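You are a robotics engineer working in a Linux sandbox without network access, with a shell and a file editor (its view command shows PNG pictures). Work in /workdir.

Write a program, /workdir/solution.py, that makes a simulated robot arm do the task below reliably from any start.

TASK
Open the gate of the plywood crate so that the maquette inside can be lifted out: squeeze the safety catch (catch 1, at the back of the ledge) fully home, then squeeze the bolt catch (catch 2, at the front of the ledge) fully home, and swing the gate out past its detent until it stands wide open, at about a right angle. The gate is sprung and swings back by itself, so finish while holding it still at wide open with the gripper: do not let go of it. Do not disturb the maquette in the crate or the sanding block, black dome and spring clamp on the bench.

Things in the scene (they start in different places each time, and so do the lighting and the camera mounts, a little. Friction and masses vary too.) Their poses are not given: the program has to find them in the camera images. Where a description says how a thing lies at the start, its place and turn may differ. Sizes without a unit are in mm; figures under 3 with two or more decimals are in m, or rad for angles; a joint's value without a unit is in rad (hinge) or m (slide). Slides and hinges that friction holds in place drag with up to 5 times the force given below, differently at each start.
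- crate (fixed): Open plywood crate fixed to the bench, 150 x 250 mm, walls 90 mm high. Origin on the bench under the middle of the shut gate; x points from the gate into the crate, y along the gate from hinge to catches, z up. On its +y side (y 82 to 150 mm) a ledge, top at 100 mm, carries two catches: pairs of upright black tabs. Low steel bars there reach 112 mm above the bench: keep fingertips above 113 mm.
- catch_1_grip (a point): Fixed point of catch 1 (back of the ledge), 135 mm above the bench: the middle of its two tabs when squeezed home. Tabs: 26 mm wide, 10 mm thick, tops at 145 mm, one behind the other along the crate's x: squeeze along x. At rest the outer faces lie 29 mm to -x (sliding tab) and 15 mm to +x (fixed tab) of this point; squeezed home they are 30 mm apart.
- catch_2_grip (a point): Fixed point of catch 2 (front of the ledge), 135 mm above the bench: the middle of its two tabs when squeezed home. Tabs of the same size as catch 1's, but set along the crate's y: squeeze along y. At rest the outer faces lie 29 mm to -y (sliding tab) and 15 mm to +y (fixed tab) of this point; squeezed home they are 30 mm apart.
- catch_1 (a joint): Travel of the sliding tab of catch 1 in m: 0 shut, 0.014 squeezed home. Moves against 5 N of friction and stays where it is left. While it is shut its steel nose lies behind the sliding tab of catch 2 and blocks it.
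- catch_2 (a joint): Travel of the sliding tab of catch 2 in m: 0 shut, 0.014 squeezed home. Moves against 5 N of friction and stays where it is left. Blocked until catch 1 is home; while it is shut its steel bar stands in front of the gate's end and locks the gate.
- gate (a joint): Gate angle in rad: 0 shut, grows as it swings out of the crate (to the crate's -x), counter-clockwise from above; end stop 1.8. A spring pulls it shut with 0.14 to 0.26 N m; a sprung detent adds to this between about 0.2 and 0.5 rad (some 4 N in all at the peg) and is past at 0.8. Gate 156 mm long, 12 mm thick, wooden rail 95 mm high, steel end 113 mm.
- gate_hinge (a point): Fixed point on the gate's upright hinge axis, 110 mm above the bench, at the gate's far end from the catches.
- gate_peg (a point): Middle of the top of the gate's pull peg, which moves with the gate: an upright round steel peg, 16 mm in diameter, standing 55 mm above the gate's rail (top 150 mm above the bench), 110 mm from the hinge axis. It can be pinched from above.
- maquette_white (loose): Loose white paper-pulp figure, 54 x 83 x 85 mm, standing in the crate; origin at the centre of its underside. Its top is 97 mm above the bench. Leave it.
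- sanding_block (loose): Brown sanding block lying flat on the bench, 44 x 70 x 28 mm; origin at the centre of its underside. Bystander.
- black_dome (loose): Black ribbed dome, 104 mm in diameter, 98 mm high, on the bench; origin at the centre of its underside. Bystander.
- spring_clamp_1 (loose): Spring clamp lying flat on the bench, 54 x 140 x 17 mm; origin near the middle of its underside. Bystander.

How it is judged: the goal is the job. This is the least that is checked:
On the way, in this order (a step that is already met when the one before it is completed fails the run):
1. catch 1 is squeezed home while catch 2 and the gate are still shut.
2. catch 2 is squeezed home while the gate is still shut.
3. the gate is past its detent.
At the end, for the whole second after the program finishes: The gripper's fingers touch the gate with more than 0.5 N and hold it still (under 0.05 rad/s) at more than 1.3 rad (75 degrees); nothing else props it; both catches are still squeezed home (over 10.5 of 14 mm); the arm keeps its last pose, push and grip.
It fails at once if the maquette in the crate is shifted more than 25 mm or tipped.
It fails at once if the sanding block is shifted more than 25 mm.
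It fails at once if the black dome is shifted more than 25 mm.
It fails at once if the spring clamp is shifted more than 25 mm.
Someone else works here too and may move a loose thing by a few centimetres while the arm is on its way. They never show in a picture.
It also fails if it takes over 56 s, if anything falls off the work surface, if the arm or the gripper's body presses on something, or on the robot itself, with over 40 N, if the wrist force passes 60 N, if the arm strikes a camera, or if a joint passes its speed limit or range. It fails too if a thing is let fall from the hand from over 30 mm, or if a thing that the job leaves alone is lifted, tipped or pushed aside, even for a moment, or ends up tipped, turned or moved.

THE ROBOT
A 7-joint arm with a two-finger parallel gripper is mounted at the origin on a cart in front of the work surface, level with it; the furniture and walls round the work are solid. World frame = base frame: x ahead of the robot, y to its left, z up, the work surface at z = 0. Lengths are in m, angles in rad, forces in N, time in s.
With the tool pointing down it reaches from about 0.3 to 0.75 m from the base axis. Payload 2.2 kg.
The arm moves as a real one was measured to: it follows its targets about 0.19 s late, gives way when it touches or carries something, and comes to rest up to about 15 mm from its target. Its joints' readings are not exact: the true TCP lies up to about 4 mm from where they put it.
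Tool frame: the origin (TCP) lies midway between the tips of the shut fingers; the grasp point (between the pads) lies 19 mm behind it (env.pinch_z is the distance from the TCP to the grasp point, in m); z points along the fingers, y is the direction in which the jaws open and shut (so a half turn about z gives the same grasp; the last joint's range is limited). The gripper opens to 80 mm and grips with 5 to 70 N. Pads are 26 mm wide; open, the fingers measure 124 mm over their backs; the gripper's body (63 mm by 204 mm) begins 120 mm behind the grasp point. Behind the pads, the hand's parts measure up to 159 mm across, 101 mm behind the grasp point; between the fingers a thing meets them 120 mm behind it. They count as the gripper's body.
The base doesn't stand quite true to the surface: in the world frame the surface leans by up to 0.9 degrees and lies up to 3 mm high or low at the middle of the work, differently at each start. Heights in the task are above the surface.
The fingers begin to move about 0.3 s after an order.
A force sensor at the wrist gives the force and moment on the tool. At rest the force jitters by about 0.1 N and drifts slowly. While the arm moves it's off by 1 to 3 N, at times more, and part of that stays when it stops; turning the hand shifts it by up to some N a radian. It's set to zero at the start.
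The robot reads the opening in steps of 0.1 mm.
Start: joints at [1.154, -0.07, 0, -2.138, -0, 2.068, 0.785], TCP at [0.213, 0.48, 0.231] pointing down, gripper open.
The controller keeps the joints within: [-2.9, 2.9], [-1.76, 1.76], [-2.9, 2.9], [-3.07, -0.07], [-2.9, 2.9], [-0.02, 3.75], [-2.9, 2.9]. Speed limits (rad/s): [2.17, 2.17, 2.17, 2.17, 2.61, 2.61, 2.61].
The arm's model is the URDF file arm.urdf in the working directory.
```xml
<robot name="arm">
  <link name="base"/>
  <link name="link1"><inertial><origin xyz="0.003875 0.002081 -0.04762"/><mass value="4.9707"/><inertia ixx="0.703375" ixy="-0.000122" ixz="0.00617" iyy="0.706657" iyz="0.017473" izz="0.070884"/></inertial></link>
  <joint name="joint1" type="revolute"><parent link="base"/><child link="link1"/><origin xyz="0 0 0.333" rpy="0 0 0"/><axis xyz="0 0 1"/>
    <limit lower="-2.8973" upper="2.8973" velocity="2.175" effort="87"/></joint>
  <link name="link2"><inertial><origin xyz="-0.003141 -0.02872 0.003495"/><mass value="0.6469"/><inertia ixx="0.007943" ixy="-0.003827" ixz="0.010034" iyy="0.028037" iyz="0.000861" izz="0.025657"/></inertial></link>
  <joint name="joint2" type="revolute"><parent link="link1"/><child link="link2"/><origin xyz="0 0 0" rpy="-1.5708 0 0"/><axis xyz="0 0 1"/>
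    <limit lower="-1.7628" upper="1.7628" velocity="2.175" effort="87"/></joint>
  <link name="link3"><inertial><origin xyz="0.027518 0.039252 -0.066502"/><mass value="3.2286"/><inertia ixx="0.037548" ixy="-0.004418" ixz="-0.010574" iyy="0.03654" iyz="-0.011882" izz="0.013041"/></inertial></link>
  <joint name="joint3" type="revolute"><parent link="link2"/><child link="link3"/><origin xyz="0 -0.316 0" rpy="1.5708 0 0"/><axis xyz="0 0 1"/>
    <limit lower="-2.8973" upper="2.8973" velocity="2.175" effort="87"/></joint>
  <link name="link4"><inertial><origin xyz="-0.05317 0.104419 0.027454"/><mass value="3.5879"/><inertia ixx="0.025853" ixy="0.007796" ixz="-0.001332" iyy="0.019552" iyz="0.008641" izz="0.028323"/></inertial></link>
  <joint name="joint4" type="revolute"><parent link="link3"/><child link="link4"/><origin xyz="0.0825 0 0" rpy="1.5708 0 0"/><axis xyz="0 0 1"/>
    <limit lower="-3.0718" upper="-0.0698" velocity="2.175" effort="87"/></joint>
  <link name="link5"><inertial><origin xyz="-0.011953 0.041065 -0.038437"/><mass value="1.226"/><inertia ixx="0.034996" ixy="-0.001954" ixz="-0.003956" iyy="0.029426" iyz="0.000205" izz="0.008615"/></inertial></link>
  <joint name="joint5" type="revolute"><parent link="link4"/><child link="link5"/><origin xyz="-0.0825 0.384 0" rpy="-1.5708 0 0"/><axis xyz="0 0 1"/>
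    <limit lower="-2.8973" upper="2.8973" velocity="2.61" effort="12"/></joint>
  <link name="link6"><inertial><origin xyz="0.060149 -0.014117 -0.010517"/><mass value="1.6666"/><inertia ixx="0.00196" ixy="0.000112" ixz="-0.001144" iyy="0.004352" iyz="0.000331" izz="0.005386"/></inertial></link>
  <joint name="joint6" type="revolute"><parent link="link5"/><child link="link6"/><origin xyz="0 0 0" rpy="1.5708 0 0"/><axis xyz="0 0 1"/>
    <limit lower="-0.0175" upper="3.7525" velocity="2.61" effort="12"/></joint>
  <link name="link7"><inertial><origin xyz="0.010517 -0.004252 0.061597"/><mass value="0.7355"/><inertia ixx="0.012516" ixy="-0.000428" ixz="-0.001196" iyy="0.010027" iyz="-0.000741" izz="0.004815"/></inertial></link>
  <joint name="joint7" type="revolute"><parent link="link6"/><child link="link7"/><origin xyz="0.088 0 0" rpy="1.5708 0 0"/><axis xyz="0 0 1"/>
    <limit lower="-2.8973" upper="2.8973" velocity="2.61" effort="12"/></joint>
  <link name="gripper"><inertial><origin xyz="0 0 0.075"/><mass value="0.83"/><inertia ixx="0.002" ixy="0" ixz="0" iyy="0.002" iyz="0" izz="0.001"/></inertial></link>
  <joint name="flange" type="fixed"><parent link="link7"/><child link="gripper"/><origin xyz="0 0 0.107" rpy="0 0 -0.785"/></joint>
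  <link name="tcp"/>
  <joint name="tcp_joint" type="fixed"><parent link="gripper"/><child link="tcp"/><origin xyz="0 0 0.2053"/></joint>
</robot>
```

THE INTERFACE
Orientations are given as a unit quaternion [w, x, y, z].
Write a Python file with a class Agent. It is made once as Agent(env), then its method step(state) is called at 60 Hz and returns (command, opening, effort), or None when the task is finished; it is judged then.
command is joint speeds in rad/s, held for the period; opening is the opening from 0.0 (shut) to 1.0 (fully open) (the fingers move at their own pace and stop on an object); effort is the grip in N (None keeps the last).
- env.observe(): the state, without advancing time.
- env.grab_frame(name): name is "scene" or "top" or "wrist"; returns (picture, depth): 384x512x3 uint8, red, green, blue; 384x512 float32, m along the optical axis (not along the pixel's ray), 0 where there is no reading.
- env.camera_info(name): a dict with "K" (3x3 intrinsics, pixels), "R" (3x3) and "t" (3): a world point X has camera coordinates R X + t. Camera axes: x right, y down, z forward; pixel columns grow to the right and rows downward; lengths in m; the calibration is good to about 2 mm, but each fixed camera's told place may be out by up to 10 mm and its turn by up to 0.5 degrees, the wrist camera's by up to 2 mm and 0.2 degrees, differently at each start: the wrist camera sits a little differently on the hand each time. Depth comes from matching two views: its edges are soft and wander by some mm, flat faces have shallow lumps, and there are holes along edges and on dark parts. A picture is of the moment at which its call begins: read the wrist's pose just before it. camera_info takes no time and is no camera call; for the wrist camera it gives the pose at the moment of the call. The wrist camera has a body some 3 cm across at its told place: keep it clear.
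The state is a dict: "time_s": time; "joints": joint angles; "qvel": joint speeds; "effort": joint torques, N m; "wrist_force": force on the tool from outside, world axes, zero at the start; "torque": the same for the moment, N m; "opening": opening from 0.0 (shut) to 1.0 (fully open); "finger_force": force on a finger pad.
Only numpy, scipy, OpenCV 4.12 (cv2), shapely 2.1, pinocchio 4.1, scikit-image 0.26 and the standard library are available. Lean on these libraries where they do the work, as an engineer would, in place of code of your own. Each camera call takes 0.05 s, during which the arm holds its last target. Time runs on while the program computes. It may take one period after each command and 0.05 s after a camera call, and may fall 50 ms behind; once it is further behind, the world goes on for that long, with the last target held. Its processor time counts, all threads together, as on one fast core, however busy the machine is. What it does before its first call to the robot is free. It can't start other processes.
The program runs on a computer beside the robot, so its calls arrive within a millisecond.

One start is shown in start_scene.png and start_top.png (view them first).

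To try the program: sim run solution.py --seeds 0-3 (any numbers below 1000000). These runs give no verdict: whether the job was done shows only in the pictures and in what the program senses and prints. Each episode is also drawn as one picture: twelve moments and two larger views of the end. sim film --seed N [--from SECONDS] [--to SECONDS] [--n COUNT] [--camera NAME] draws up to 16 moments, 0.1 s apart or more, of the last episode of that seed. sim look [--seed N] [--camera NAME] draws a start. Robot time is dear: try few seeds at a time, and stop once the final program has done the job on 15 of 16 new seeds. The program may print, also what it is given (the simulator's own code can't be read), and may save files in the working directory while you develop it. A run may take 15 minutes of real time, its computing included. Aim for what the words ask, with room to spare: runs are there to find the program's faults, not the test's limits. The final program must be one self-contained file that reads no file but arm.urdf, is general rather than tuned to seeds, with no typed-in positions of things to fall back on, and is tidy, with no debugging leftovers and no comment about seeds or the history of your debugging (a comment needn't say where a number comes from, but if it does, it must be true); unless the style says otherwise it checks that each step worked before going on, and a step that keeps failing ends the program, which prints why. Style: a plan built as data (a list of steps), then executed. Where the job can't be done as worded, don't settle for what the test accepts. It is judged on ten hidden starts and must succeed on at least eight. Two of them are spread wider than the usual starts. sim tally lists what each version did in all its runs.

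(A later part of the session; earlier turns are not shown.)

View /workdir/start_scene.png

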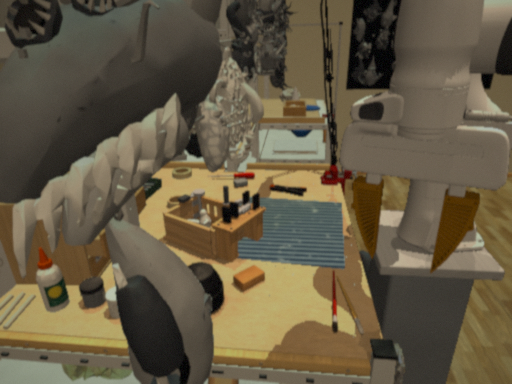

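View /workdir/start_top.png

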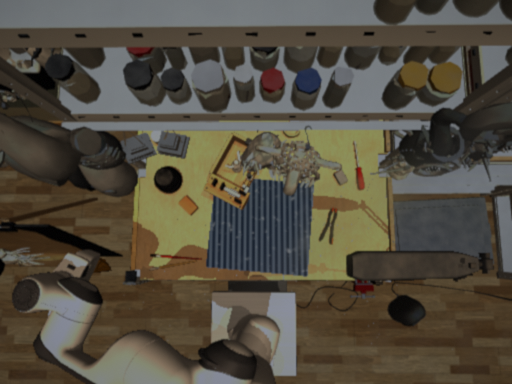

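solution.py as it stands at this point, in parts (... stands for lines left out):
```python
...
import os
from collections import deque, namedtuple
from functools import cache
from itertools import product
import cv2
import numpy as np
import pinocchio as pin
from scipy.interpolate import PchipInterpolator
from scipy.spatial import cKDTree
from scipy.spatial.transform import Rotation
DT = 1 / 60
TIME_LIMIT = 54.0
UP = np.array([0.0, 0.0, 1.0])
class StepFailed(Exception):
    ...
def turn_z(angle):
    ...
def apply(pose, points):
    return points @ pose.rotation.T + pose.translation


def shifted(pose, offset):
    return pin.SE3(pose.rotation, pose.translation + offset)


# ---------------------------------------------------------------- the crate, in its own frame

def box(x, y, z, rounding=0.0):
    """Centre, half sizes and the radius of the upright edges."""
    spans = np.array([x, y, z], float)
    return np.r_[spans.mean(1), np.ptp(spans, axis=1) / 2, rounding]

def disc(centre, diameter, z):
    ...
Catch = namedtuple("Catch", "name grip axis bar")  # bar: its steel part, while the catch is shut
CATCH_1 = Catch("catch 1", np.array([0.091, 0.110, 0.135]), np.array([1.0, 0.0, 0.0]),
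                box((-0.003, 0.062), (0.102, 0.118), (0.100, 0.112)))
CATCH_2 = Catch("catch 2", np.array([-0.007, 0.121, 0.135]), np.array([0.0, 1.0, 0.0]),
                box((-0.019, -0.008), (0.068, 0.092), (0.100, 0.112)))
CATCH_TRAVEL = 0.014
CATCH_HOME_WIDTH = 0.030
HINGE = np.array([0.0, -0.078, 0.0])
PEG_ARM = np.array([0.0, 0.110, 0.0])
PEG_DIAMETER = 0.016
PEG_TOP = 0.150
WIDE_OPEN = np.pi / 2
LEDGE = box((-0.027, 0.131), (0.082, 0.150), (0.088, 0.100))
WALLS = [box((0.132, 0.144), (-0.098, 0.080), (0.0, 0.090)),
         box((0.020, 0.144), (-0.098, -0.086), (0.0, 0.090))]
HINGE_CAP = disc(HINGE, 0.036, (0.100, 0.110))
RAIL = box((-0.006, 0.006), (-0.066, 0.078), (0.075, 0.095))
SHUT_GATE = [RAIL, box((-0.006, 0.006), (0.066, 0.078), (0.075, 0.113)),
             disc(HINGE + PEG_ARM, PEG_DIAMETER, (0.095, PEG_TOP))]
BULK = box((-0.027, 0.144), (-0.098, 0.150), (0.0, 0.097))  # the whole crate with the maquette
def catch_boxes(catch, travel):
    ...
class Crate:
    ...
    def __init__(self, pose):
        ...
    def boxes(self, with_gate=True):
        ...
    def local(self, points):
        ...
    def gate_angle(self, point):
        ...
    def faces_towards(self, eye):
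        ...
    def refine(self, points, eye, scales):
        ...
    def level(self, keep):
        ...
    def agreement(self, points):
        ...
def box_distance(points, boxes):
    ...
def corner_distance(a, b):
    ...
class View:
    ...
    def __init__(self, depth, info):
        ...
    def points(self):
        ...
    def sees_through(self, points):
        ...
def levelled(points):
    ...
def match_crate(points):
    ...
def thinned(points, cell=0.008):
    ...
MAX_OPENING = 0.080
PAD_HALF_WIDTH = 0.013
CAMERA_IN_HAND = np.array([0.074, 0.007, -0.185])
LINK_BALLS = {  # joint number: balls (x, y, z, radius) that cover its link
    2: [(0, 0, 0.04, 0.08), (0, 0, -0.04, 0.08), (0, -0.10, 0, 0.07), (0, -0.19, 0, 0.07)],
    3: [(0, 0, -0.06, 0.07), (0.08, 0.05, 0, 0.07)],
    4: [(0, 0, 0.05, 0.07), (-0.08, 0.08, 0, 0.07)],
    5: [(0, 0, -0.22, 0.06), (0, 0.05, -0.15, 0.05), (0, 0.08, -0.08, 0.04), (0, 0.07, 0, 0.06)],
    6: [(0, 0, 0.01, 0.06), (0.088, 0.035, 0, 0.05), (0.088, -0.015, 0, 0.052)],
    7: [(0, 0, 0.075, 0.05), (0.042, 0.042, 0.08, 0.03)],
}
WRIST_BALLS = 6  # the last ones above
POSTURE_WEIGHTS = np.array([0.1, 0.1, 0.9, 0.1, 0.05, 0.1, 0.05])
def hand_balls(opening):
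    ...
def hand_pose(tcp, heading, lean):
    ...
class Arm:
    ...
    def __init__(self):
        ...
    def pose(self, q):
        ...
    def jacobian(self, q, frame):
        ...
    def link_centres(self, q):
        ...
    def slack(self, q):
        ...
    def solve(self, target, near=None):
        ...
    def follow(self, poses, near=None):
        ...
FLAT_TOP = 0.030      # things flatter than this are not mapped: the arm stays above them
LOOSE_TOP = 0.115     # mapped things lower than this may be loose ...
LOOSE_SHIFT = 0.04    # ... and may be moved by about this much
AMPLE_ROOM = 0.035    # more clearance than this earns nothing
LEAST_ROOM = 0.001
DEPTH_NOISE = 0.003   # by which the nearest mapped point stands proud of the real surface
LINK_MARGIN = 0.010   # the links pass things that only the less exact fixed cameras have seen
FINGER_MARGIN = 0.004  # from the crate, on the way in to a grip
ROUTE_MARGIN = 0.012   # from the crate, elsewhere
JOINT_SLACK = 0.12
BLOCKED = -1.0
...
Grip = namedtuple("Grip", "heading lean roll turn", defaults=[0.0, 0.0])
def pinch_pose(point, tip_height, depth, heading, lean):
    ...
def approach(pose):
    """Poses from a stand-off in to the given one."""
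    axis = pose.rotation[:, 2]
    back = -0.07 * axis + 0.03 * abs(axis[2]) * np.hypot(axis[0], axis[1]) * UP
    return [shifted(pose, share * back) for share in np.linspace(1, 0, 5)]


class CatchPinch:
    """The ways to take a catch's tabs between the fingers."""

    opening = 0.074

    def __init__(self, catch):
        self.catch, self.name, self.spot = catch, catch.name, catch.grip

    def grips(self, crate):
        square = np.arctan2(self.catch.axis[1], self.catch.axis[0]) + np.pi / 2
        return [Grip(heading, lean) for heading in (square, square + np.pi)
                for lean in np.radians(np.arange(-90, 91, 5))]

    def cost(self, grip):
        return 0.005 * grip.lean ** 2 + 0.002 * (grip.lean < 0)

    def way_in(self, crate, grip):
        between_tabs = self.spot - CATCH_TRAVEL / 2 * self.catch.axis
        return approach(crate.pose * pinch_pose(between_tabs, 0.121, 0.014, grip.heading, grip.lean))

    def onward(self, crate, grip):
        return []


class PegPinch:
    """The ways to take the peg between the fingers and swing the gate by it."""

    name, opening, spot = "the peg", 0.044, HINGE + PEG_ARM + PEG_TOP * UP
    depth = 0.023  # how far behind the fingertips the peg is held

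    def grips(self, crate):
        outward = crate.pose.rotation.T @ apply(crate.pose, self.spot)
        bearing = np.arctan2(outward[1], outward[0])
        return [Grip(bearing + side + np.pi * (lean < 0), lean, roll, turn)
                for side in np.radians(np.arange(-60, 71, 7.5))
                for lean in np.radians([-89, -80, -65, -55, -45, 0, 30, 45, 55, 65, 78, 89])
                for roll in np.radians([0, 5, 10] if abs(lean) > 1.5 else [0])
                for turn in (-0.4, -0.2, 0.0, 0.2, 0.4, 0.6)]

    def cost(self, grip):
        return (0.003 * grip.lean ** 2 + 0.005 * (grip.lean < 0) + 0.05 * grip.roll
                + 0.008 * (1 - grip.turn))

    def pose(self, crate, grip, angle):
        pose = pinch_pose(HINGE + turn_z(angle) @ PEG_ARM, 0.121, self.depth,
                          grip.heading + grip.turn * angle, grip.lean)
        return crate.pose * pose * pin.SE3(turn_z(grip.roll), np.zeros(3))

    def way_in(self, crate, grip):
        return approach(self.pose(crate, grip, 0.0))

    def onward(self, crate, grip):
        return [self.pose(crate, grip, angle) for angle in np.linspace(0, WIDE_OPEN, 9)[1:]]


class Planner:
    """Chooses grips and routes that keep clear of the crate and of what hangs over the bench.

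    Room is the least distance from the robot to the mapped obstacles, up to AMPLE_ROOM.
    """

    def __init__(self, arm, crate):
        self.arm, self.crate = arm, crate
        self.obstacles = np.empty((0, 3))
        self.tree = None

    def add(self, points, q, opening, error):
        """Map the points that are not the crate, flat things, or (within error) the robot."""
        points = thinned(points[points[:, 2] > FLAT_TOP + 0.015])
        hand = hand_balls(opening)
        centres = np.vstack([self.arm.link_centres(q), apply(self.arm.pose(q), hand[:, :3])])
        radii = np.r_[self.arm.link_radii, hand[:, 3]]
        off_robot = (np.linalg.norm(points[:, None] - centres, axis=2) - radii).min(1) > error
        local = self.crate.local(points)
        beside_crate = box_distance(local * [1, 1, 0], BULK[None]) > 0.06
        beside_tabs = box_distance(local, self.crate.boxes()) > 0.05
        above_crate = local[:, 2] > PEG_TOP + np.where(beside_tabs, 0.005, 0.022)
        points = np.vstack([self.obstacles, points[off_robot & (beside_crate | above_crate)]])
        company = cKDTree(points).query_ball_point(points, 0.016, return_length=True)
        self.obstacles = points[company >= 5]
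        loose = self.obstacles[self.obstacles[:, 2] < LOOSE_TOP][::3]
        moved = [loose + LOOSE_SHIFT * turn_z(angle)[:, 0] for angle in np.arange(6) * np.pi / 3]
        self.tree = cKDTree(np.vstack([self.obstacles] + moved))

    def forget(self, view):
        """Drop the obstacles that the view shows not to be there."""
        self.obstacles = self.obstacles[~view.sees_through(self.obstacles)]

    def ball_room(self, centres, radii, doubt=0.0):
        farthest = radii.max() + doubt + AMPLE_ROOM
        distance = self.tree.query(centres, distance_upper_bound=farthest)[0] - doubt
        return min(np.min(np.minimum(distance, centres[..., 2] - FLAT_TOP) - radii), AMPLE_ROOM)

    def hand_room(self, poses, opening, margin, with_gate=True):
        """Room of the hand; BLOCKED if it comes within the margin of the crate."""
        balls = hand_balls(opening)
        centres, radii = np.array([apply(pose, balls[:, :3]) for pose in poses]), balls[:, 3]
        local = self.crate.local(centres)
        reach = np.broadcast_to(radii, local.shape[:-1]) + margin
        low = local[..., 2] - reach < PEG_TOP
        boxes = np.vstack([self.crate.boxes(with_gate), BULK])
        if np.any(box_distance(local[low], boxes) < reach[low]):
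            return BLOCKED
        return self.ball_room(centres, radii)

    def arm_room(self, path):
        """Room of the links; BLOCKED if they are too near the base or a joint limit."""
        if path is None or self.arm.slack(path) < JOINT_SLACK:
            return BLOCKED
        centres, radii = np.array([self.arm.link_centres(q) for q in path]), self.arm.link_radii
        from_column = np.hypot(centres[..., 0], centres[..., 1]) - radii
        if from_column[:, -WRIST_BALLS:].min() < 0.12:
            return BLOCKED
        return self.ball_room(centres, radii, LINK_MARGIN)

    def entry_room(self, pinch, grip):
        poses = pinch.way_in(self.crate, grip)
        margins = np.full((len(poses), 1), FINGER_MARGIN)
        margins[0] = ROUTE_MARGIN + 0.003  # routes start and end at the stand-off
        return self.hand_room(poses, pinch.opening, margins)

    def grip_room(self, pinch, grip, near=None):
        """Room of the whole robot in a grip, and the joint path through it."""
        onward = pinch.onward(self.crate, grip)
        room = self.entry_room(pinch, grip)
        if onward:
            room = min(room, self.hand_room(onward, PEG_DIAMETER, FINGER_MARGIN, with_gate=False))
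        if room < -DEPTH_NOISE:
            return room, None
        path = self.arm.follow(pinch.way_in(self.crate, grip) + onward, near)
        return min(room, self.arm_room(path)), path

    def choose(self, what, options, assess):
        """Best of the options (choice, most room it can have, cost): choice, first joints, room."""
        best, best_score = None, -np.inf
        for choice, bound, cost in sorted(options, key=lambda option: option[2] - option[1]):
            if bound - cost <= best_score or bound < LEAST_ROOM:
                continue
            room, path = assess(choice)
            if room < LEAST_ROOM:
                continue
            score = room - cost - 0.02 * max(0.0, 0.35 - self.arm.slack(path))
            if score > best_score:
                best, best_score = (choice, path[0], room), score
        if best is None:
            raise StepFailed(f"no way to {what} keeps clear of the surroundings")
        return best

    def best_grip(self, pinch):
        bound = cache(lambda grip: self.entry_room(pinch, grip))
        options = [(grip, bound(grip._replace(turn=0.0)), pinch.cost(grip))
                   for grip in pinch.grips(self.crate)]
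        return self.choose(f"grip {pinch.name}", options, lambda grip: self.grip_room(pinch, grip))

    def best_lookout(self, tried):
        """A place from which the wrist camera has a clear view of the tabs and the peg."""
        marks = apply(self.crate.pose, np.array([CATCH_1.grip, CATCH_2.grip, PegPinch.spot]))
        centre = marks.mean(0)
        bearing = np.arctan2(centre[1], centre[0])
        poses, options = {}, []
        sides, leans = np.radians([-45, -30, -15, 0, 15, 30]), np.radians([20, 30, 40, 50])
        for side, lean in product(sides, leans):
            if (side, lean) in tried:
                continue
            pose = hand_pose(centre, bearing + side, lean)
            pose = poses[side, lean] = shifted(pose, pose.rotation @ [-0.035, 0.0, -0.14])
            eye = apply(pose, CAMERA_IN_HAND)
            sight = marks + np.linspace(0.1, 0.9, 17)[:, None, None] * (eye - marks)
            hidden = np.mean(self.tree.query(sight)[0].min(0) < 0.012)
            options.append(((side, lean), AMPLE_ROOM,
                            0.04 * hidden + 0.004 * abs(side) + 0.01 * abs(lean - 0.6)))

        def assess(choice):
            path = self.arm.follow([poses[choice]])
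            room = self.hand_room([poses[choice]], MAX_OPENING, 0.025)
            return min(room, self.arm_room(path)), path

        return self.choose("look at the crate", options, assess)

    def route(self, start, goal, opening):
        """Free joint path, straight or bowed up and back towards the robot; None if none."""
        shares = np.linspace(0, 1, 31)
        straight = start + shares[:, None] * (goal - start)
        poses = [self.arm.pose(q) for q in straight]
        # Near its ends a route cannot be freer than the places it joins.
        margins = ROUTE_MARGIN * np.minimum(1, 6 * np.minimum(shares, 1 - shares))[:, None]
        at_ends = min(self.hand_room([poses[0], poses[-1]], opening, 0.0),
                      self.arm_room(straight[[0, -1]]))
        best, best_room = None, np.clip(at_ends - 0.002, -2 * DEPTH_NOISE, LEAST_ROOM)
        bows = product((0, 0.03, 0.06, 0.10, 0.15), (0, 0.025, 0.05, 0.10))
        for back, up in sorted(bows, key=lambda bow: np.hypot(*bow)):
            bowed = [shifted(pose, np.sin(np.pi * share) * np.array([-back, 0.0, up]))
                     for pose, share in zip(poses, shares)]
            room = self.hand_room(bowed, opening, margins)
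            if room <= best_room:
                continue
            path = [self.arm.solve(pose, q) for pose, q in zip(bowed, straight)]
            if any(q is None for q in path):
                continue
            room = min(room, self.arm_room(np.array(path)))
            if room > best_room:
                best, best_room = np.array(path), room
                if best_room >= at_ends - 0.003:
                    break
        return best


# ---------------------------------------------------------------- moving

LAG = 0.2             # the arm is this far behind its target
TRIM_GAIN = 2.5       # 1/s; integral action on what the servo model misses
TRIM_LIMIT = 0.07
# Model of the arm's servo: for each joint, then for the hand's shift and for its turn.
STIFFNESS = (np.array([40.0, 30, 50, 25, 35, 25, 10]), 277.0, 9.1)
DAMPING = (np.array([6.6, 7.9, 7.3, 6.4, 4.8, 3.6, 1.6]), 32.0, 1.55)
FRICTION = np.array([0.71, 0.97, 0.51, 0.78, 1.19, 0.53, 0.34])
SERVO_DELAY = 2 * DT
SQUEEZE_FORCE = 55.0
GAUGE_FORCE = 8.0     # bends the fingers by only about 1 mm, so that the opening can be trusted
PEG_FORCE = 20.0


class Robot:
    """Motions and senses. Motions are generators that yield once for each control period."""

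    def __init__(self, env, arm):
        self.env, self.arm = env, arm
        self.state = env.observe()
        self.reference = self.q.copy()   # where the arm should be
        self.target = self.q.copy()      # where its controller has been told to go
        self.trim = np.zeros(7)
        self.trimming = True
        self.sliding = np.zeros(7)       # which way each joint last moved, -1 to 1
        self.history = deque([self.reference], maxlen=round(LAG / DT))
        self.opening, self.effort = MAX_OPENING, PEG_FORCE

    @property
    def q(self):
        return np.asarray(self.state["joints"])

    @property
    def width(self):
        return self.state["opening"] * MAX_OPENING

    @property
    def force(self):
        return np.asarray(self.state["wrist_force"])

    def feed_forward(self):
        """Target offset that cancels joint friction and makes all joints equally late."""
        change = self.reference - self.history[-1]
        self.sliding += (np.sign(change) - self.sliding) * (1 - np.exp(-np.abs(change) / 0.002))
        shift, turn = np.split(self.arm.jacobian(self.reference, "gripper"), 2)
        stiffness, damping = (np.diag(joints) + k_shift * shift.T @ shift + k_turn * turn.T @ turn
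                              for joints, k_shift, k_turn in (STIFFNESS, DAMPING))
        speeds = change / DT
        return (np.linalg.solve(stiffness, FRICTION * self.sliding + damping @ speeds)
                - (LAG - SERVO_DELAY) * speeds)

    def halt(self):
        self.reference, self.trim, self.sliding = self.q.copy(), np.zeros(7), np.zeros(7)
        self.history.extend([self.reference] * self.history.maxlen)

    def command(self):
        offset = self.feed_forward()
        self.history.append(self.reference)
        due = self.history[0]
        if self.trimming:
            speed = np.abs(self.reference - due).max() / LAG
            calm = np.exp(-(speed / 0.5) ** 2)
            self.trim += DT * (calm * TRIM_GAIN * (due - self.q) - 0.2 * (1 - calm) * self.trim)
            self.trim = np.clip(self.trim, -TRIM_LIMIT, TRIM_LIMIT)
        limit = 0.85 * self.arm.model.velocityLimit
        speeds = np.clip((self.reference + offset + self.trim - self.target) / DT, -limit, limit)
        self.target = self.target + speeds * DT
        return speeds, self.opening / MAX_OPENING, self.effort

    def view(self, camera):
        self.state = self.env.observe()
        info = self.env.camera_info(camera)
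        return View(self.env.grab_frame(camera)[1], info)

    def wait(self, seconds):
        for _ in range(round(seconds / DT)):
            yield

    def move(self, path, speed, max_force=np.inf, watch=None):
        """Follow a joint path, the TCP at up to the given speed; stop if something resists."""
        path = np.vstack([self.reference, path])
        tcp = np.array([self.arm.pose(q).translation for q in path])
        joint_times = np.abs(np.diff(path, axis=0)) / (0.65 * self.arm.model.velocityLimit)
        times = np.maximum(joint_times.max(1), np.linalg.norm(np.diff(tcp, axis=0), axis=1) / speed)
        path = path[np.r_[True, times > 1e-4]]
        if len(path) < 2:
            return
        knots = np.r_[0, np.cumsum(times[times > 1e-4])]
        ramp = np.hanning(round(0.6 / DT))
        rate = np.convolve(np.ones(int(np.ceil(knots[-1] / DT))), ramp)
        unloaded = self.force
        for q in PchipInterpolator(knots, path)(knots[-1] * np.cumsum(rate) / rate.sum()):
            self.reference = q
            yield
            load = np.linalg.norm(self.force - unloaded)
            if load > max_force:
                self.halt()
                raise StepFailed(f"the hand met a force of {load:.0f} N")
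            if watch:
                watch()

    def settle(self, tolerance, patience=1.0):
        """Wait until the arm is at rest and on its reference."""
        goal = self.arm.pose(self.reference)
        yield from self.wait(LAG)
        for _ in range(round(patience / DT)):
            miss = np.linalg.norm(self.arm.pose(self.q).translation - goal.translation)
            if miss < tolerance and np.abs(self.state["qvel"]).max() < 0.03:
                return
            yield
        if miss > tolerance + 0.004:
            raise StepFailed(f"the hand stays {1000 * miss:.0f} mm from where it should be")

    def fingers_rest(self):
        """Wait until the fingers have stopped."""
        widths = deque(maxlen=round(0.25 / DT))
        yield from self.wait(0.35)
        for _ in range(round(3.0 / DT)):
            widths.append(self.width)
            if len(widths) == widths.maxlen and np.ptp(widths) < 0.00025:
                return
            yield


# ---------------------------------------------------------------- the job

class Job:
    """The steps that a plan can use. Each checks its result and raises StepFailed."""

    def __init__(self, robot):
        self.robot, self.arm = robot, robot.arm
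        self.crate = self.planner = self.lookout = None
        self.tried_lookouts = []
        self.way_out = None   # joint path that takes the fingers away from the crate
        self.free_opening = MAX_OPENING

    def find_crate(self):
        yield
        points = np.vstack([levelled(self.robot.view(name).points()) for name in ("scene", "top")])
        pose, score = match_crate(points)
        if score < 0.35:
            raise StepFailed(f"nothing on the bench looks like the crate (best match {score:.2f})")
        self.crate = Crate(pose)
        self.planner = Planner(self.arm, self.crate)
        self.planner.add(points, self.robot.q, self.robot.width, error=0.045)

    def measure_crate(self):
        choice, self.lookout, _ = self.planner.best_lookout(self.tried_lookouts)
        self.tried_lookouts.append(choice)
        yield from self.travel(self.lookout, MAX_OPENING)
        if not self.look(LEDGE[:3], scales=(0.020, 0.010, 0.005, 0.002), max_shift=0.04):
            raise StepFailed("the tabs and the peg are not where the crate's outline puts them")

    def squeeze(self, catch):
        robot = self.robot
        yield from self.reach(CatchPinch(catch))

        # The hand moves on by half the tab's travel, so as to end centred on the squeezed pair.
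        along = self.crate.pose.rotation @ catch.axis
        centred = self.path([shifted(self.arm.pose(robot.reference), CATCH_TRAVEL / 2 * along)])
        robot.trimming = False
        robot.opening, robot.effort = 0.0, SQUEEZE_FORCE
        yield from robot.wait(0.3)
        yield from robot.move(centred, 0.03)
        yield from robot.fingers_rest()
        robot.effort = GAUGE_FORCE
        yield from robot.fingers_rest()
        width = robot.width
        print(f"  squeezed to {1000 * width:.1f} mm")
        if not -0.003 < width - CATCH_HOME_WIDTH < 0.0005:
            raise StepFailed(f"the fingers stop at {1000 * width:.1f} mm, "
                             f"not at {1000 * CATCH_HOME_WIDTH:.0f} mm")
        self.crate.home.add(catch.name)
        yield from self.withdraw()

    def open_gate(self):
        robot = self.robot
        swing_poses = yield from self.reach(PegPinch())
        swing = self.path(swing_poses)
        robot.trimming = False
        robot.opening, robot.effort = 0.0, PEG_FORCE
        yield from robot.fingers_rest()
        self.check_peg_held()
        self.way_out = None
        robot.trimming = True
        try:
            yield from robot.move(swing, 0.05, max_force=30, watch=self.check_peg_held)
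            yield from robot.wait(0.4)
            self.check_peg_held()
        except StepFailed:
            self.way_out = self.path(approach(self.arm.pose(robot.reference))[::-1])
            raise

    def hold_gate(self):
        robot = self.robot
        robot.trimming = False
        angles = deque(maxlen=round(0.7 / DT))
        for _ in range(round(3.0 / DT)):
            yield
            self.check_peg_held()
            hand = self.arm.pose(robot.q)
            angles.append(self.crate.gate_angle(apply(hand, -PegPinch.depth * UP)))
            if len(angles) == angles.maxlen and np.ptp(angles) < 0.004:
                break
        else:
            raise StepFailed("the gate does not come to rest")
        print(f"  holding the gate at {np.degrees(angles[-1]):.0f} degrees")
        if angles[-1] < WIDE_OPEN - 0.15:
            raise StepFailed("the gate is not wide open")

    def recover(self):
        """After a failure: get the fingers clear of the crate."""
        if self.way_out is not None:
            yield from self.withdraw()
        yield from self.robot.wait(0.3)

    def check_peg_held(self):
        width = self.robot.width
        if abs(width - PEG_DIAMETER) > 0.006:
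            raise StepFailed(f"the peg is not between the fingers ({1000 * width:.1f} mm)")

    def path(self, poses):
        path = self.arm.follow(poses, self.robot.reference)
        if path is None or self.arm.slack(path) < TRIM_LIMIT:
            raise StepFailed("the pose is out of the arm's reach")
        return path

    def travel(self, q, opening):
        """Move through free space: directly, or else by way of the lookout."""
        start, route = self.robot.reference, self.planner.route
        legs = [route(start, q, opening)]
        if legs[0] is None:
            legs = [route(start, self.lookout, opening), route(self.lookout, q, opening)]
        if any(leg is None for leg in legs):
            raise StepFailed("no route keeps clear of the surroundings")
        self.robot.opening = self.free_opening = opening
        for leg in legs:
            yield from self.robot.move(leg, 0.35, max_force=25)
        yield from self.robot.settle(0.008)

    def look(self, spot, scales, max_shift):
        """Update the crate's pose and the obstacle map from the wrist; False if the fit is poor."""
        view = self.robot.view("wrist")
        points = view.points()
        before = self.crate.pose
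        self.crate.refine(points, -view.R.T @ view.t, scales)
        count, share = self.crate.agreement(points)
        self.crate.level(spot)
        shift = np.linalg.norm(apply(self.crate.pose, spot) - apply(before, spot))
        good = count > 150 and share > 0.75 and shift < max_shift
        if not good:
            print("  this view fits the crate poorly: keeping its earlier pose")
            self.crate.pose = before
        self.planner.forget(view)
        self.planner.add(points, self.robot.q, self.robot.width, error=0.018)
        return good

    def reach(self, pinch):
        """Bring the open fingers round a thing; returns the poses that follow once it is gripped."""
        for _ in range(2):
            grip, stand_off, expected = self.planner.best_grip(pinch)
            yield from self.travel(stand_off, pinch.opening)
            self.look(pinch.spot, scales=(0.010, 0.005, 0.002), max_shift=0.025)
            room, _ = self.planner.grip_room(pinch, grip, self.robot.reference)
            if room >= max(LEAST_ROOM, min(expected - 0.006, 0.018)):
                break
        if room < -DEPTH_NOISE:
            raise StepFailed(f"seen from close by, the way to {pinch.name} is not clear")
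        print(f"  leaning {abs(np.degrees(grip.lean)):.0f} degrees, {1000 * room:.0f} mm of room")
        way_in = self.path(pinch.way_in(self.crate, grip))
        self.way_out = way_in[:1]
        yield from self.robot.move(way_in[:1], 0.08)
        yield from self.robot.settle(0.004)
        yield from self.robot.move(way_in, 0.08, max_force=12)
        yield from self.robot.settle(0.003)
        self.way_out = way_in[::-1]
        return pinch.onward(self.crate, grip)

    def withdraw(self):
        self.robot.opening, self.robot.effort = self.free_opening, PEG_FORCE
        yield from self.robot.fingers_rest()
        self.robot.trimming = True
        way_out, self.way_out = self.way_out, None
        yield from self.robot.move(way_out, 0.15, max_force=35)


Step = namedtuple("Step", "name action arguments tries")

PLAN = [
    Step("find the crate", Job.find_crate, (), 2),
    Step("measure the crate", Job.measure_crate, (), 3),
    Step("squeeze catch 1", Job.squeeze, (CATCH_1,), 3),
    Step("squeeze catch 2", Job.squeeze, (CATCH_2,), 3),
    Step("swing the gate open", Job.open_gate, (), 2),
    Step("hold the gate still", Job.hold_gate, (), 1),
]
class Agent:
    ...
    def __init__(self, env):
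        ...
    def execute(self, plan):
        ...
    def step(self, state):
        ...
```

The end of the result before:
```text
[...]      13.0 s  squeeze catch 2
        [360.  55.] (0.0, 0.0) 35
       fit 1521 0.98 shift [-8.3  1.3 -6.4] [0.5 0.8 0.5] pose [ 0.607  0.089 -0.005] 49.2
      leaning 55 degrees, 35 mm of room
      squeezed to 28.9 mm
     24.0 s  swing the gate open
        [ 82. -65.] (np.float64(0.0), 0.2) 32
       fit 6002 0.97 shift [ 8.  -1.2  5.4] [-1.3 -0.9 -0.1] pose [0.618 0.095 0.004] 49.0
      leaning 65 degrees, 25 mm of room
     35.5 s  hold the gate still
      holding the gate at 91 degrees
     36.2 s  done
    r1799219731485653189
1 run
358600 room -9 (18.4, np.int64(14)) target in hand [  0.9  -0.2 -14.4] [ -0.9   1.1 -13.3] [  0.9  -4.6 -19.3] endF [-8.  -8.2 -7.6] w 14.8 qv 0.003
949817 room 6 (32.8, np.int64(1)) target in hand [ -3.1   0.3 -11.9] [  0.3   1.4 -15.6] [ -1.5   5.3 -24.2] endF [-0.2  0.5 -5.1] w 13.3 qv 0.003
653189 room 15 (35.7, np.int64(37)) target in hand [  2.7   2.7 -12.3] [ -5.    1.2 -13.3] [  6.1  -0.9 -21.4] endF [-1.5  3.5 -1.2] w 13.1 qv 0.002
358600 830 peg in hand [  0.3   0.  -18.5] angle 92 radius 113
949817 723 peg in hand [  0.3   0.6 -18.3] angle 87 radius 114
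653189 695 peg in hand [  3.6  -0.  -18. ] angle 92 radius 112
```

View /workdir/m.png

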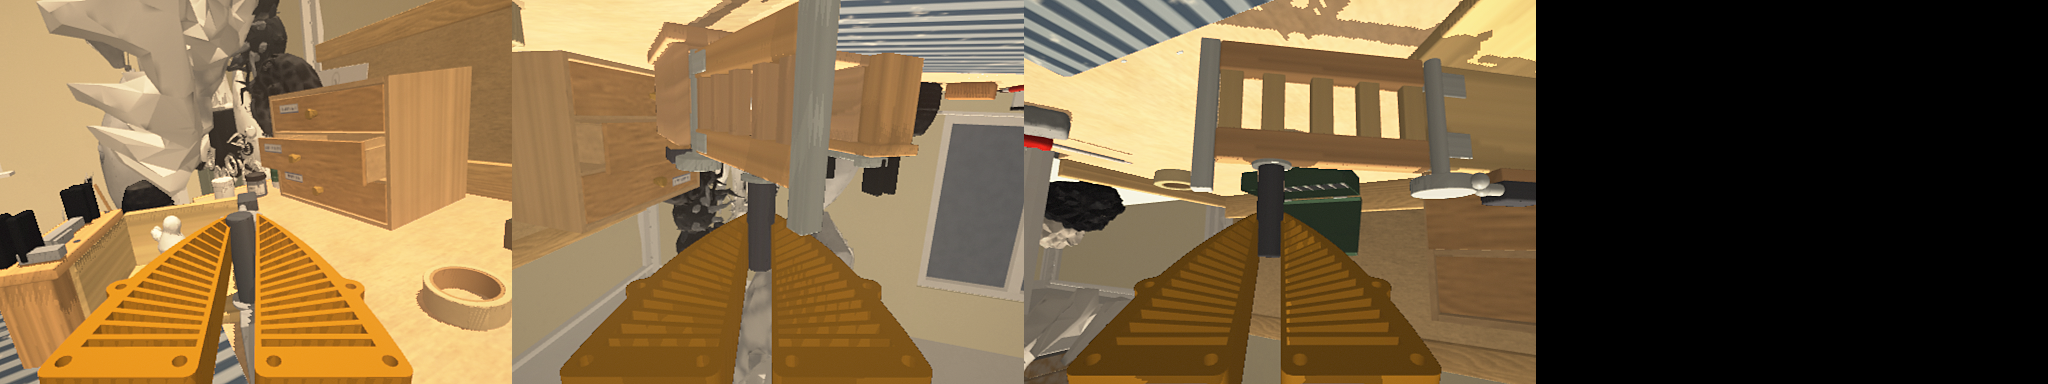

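```bash
cd /workdir; python - <<'E'
s=open('solution.py').read()
def rep(a,b,n=1):
    global s
    assert s.count(a)==n,a
    s=s.replace(a,b)
rep('''    def route(self''','''    def best_survey(self, start):
        """A place, near the start, from which the wrist camera sees the space over the crate."""
        centre = apply(self.crate.pose, PegPinch.spot + 0.17 * UP)
        bearing = np.arctan2(centre[1], centre[0])
        poses, options = {}, []
        for side, lean, back in product(np.radians([-60, -45, -30, 30, 45, 60]),
                                        np.radians([60, 70, 80]), (0.16, 0.20, 0.24)):
            pose = hand_pose(centre, bearing + side, lean)
            pose = poses[side, lean, back] = shifted(pose, pose.rotation @ [-0.03, 0.0, -back])
            detour = np.linalg.norm(pose.translation - start.translation)
            options.append(((side, lean, back), AMPLE_ROOM,
                            0.01 * detour + 0.02 * abs(abs(side) - 0.6) + 0.02 * abs(lean - 1.3)))
        return self.choose("look over the crate", options, lambda key: self.pose_room(poses[key]))

    def route(self''')
a=s.index("\n        def assess(choice):");b=s.index("    def best_survey")
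s=s[:a]+'''        return self.choose("look at the crate", options, lambda key: self.pose_room(poses[key]))

'''+s[b:]
rep('''    def entry_room(''','''    def pose_room(self, pose):
        """Room of the whole robot at a pose away from the crate, and its joints as a path."""
        path = self.arm.follow([pose])
        return min(self.hand_room([pose], MAX_OPENING, 0.025), self.arm_room(path)), path

    def entry_room(''')
rep('''    def measure_crate(self):''','''    def survey(self):
        _, self.lookout, _ = self.planner.best_survey(self.arm.pose(self.robot.q))
        yield from self.travel(self.lookout, MAX_OPENING)
        self.remember(self.robot.view("wrist"))

    def measure_crate(self):''')
rep('''        choice, self.lookout, _ = self.planner.best_lookout(self.tried_lookouts)
        self.tried_lookouts.append(choice)
        yield from self.travel(self.lookout, MAX_OPENING)
''','''        choice, lookout, _ = self.planner.best_lookout(self.tried_lookouts)
        self.tried_lookouts.append(choice)
        yield from self.travel(lookout, MAX_OPENING)
        self.lookout = lookout
''')
rep('''        self.planner.forget(view)
        self.planner.add(points, self.robot.q, self.robot.width, error=0.018)
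        return good
''','''        self.remember(view)
        return good

    def remember(self, view):
        self.planner.forget(view)
        self.planner.add(view.points(), self.robot.q, self.robot.width, error=0.018)
''')
rep('''    Step("measure the crate"''','''    Step("map what hangs over the crate", Job.survey, (), 2),
    Step("measure the crate"''')
open('solution.py','w').write(s)
E
cat > dev/sv.py <<'E'
exec(open('dev/mc.py').read().split('rng=')[0])
rng=np.random.default_rng(1)
for i in range(30):
    yaw=rng.uniform(25,80);c=np.array([rng.uniform(.48,.68),rng.uniform(-.15,.22),0])
    R=turn_z(np.radians(yaw));cr.pose=pin.SE3(R,c-R@[.06,.025,0])
    g,q,r=pl.best_survey(arm.pose(q0));a=pl.route(q0,q,.08);l=pl.best_lookout([])[1];b=pl.route(q,l,.08)
    print(cr.pose.translation,np.degrees(g[:2]),g[2],round(r*1e3),q,a is not None,b is not None)
E
OMP_NUM_THREADS=1 python dev/sv.py 0
```

```text
own room 0.035
own room 0.035
own room 0.035
own room 0.035
[ 0.65 -0.16  0.  ] [30. 70.] 0.2 35 [-0.9  -0.61 -0.04 -2.74  1.41  2.04 -1.25] True True
[ 0.55 -0.06  0.  ] [45. 70.] 0.16 35 [-1.04 -0.42 -0.05 -2.61  1.15  1.62 -1.42] True True
[ 0.57 -0.01  0.  ] [45. 70.] 0.2 35 [-1.03 -0.39 -0.05 -2.54  1.11  1.54 -1.42] True True
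[ 0.59 -0.    0.  ] [-30.  60.] 0.24 35 [ 0.93 -0.89  0.07 -2.71 -1.02  1.81  2.51] True True
[ 0.61 -0.1   0.  ] [-30.  60.] 0.24 35 [ 0.7  -0.84  0.06 -2.68 -1.05  1.87  2.5 ] True True
[ 0.49 -0.06  0.  ] [45. 70.] 0.16 35 [-1.18 -0.52 -0.07 -2.68  1.05  1.5  -1.45] True True
[0.5  0.07 0.  ] [45. 70.] 0.16 35 [-0.82 -0.48 -0.06 -2.65  1.09  1.55 -1.44] True True
[0.55 0.15 0.  ] [-30.  60.] 0.24 35 [ 1.26 -0.92  0.08 -2.72 -1.    1.75  2.52] True True
[ 0.64 -0.01  0.  ] [-30.  60.] 0.24 35 [ 0.78 -0.81  0.06 -2.67 -1.06  1.91  2.5 ] True True
[0.48 0.15 0.  ] [45. 70.] 0.16 35 [-0.65 -0.48 -0.06 -2.65  1.1   1.56 -1.43] True True
[0.49 0.02 0.  ] [45. 70.] 0.16 35 [-1.02 -0.52 -0.07 -2.68  1.04  1.49 -1.45] True True
[0.6  0.12 0.  ] [-30.  60.] 0.24 35 [ 1.07 -0.85  0.06 -2.69 -1.04  1.86  2.5 ] True True
[ 0.54 -0.03  0.  ] [45. 70.] 0.2 35 [-1.04 -0.4  -0.05 -2.55  1.1   1.53 -1.42] True True
[0.57 0.11 0.  ] [-30.  60.] 0.24 35 [ 1.14 -0.9   0.08 -2.71 -1.02  1.8   2.51] True True
[0.52 0.1  0.  ] [45. 70.] 0.16 35 [-0.76 -0.46 -0.06 -2.63  1.12  1.59 -1.43] True True
[0.57 0.07 0.  ] [-30.  60.] 0.24 35 [ 1.12 -0.94  0.09 -2.73 -0.99  1.72  2.52] True True
[0.61 0.05 0.  ] [-30.  60.] 0.24 35 [ 0.95 -0.84  0.06 -2.68 -1.05  1.88  2.5 ] True True
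[0.52 0.08 0.  ] [45. 70.] 0.16 35 [-0.81 -0.47 -0.06 -2.64  1.11  1.57 -1.43] True True
[0.46 0.11 0.  ] [45. 70.] 0.16 35 [-0.79 -0.52 -0.07 -2.68  1.05  1.49 -1.45] True True
[ 0.66 -0.04  0.  ] [30. 70.] 0.24 35 [-0.89 -0.69 -0.06 -2.77  1.29  1.89 -1.22] True True
[0.45 0.03 0.  ] [45. 70.] 0.16 35 [-1.05 -0.56 -0.08 -2.7   0.99  1.42 -1.48] True True
[ 0.64 -0.11  0.  ] [30. 70.] 0.24 35 [-1.03 -0.71 -0.06 -2.78  1.28  1.86 -1.22] True True
[0.57 0.09 0.  ] [-30.  60.] 0.24 35 [ 1.1  -0.9   0.08 -2.71 -1.02  1.79  2.51] True True
[ 0.52 -0.04  0.  ] [45. 70.] 0.16 35 [-1.08 -0.48 -0.06 -2.65  1.1   1.56 -1.43] True True
[0.57 0.   0.  ] [45. 70.] 0.2 35 [-0.99 -0.38 -0.05 -2.53  1.12  1.56 -1.41] True True
[0.57 0.14 0.  ] [-30.  60.] 0.24 35 [ 1.15 -0.87  0.07 -2.7  -1.04  1.84  2.5 ] True True
[0.66 0.03 0.  ] [-30.  60.] 0.24 35 [ 0.79 -0.75  0.04 -2.63 -1.09  1.98  2.5 ] True True
[ 0.6  -0.13  0.  ] [-30.  60.] 0.24 35 [ 0.65 -0.85  0.06 -2.69 -1.05  1.87  2.5 ] True True
[0.5  0.09 0.  ] [45. 70.] 0.16 35 [-0.84 -0.5  -0.07 -2.66  1.07  1.52 -1.44] True True
[ 0.52 -0.09  0.  ] [45. 70.] 0.16 35 [-1.11 -0.46 -0.06 -2.63  1.12  1.58 -1.43] True True
```

```bash
cd /workdir; python - <<'E'
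s=open('solution.py').read()
a=s.index("    def best_survey");b=s.index("    def route(self")
s=s[:a]+'''    def best_survey(self, start):
        """A place on the start's side from which the wrist camera sees the space over the crate."""
        centre = apply(self.crate.pose, PegPinch.spot + 0.17 * UP)
        bearing = np.arctan2(centre[1], centre[0])
        way = np.sign(bearing - np.arctan2(start.translation[1], start.translation[0]))
        poses, options = {}, []
        for key in product(np.radians([30, 45, 60]), np.radians([55, 65, 75]), (0.16, 0.20, 0.24)):
            side, lean, back = key
            # Rolled towards the start, which keeps the last joint away from its limit.
            pose = rolled(hand_pose(centre, bearing + way * side, lean), way * np.pi / 4)
            poses[key] = shifted(pose, pose.rotation @ [-0.03, 0.0, -back])
            options.append((key, AMPLE_ROOM, 0.01 * (side - lean) + 0.05 * abs(back - 0.2)))
        return self.choose("look over the crate", options, lambda key: self.pose_room(poses[key]))

'''+s[b:]
s=s.replace("crate.pose * pose * pin.SE3(turn_z(grip.roll), np.zeros(3))","crate.pose * rolled(pose, grip.roll)")
s=s.replace('''# ---------------------------------------------------------------- the crate,''','''def rolled(pose, angle):
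    return pin.SE3(pose.rotation @ turn_z(angle), pose.translation)


# ---------------------------------------------------------------- the crate,''')
open('solution.py','w').write(s)
E
OMP_NUM_THREADS=1 python dev/sv.py 0
```

```text
own room 0.035
own room 0.035
own room 0.035
own room 0.035
[ 0.65 -0.16  0.  ] [30. 65.] 0.2 35 [ 0.38 -0.73  0.03 -2.73 -1.28  2.12  1.83] True True
[ 0.55 -0.06  0.  ] [45. 75.] 0.2 35 [ 1.   -0.41  0.06 -2.63 -1.12  1.46  2.29] True True
[ 0.57 -0.01  0.  ] [45. 75.] 0.2 35 [ 1.07 -0.39  0.06 -2.62 -1.14  1.49  2.29] True True
[ 0.59 -0.    0.  ] [45. 75.] 0.2 35 [ 1.03 -0.33  0.05 -2.57 -1.21  1.56  2.27] True True
[ 0.61 -0.1   0.  ] [45. 75.] 0.2 35 [ 0.81 -0.3   0.04 -2.54 -1.24  1.59  2.26] True True
[ 0.49 -0.06  0.  ] [45. 75.] 0.2 35 [ 1.17 -0.47  0.08 -2.67 -0.99  1.33  2.34] True True
[0.5  0.07 0.  ] [45. 75.] 0.2 35 [ 1.39 -0.45  0.07 -2.66 -1.05  1.39  2.32] True True
[0.55 0.15 0.  ] [45. 75.] 0.2 35 [ 1.35 -0.36  0.05 -2.59 -1.18  1.53  2.27] True True
[ 0.64 -0.01  0.  ] [45. 75.] 0.2 35 [ 0.9  -0.28  0.04 -2.52 -1.26  1.61  2.25] True True
[0.48 0.15 0.  ] [45. 75.] 0.2 35 [ 1.54 -0.44  0.07 -2.66 -1.06  1.4   2.31] True True
[0.49 0.02 0.  ] [45. 75.] 0.2 35 [ 1.35 -0.47  0.08 -2.67 -0.99  1.33  2.34] True True
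[0.6  0.12 0.  ] [45. 75.] 0.2 35 [ 1.18 -0.31  0.04 -2.55 -1.23  1.59  2.26] True True
[ 0.54 -0.03  0.  ] [45. 75.] 0.2 35 [ 1.08 -0.4   0.06 -2.63 -1.13  1.47  2.29] True True
[0.57 0.11 0.  ] [45. 75.] 0.2 35 [ 1.24 -0.34  0.05 -2.58 -1.2   1.55  2.27] True True
[0.52 0.1  0.  ] [45. 75.] 0.2 35 [ 1.37 -0.43  0.07 -2.65 -1.08  1.43  2.3 ] True True
[0.57 0.07 0.  ] [45. 75.] 0.2 35 [ 1.2  -0.38  0.06 -2.61 -1.16  1.51  2.28] True True
[0.61 0.05 0.  ] [45. 75.] 0.2 35 [ 1.06 -0.3   0.04 -2.54 -1.24  1.6   2.26] True True
[0.52 0.08 0.  ] [45. 75.] 0.2 35 [ 1.36 -0.44  0.07 -2.65 -1.07  1.41  2.31] True True
[0.46 0.11 0.  ] [45. 75.] 0.2 35 [ 1.56 -0.47  0.08 -2.67 -0.99  1.33  2.34] True True
[ 0.66 -0.04  0.  ] [30. 65.] 0.2 35 [ 0.58 -0.77  0.04 -2.76 -1.26  2.1   1.82] True True
[0.45 0.03 0.  ] [45. 75.] 0.2 35 [ 1.48 -0.48  0.09 -2.68 -0.93  1.27  2.37] True True
[ 0.64 -0.11  0.  ] [45. 75.] 0.2 35 [ 0.72 -0.25  0.04 -2.49 -1.28  1.64  2.25] True True
[0.57 0.09 0.  ] [45. 75.] 0.2 35 [ 1.2  -0.35  0.05 -2.58 -1.2   1.55  2.27] True True
[ 0.52 -0.04  0.  ] [45. 75.] 0.2 35 [ 1.13 -0.45  0.07 -2.66 -1.05  1.39  2.32] True True
[0.57 0.   0.  ] [45. 75.] 0.2 35 [ 1.08 -0.38  0.06 -2.61 -1.15  1.5   2.28] True True
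[0.57 0.14 0.  ] [45. 75.] 0.2 35 [ 1.25 -0.32  0.05 -2.56 -1.22  1.58  2.26] True True
[0.66 0.03 0.  ] [30. 65.] 0.2 35 [ 0.69 -0.76  0.03 -2.75 -1.26  2.1   1.82] True True
[ 0.6  -0.13  0.  ] [45. 75.] 0.2 35 [ 0.76 -0.31  0.04 -2.54 -1.23  1.59  2.26] True True
[0.5  0.09 0.  ] [45. 75.] 0.2 35 [ 1.44 -0.46  0.08 -2.67 -1.02  1.36  2.33] True True
[ 0.52 -0.09  0.  ] [45. 75.] 0.2 35 [ 1.03 -0.43  0.07 -2.65 -1.08  1.42  2.31] True True
```

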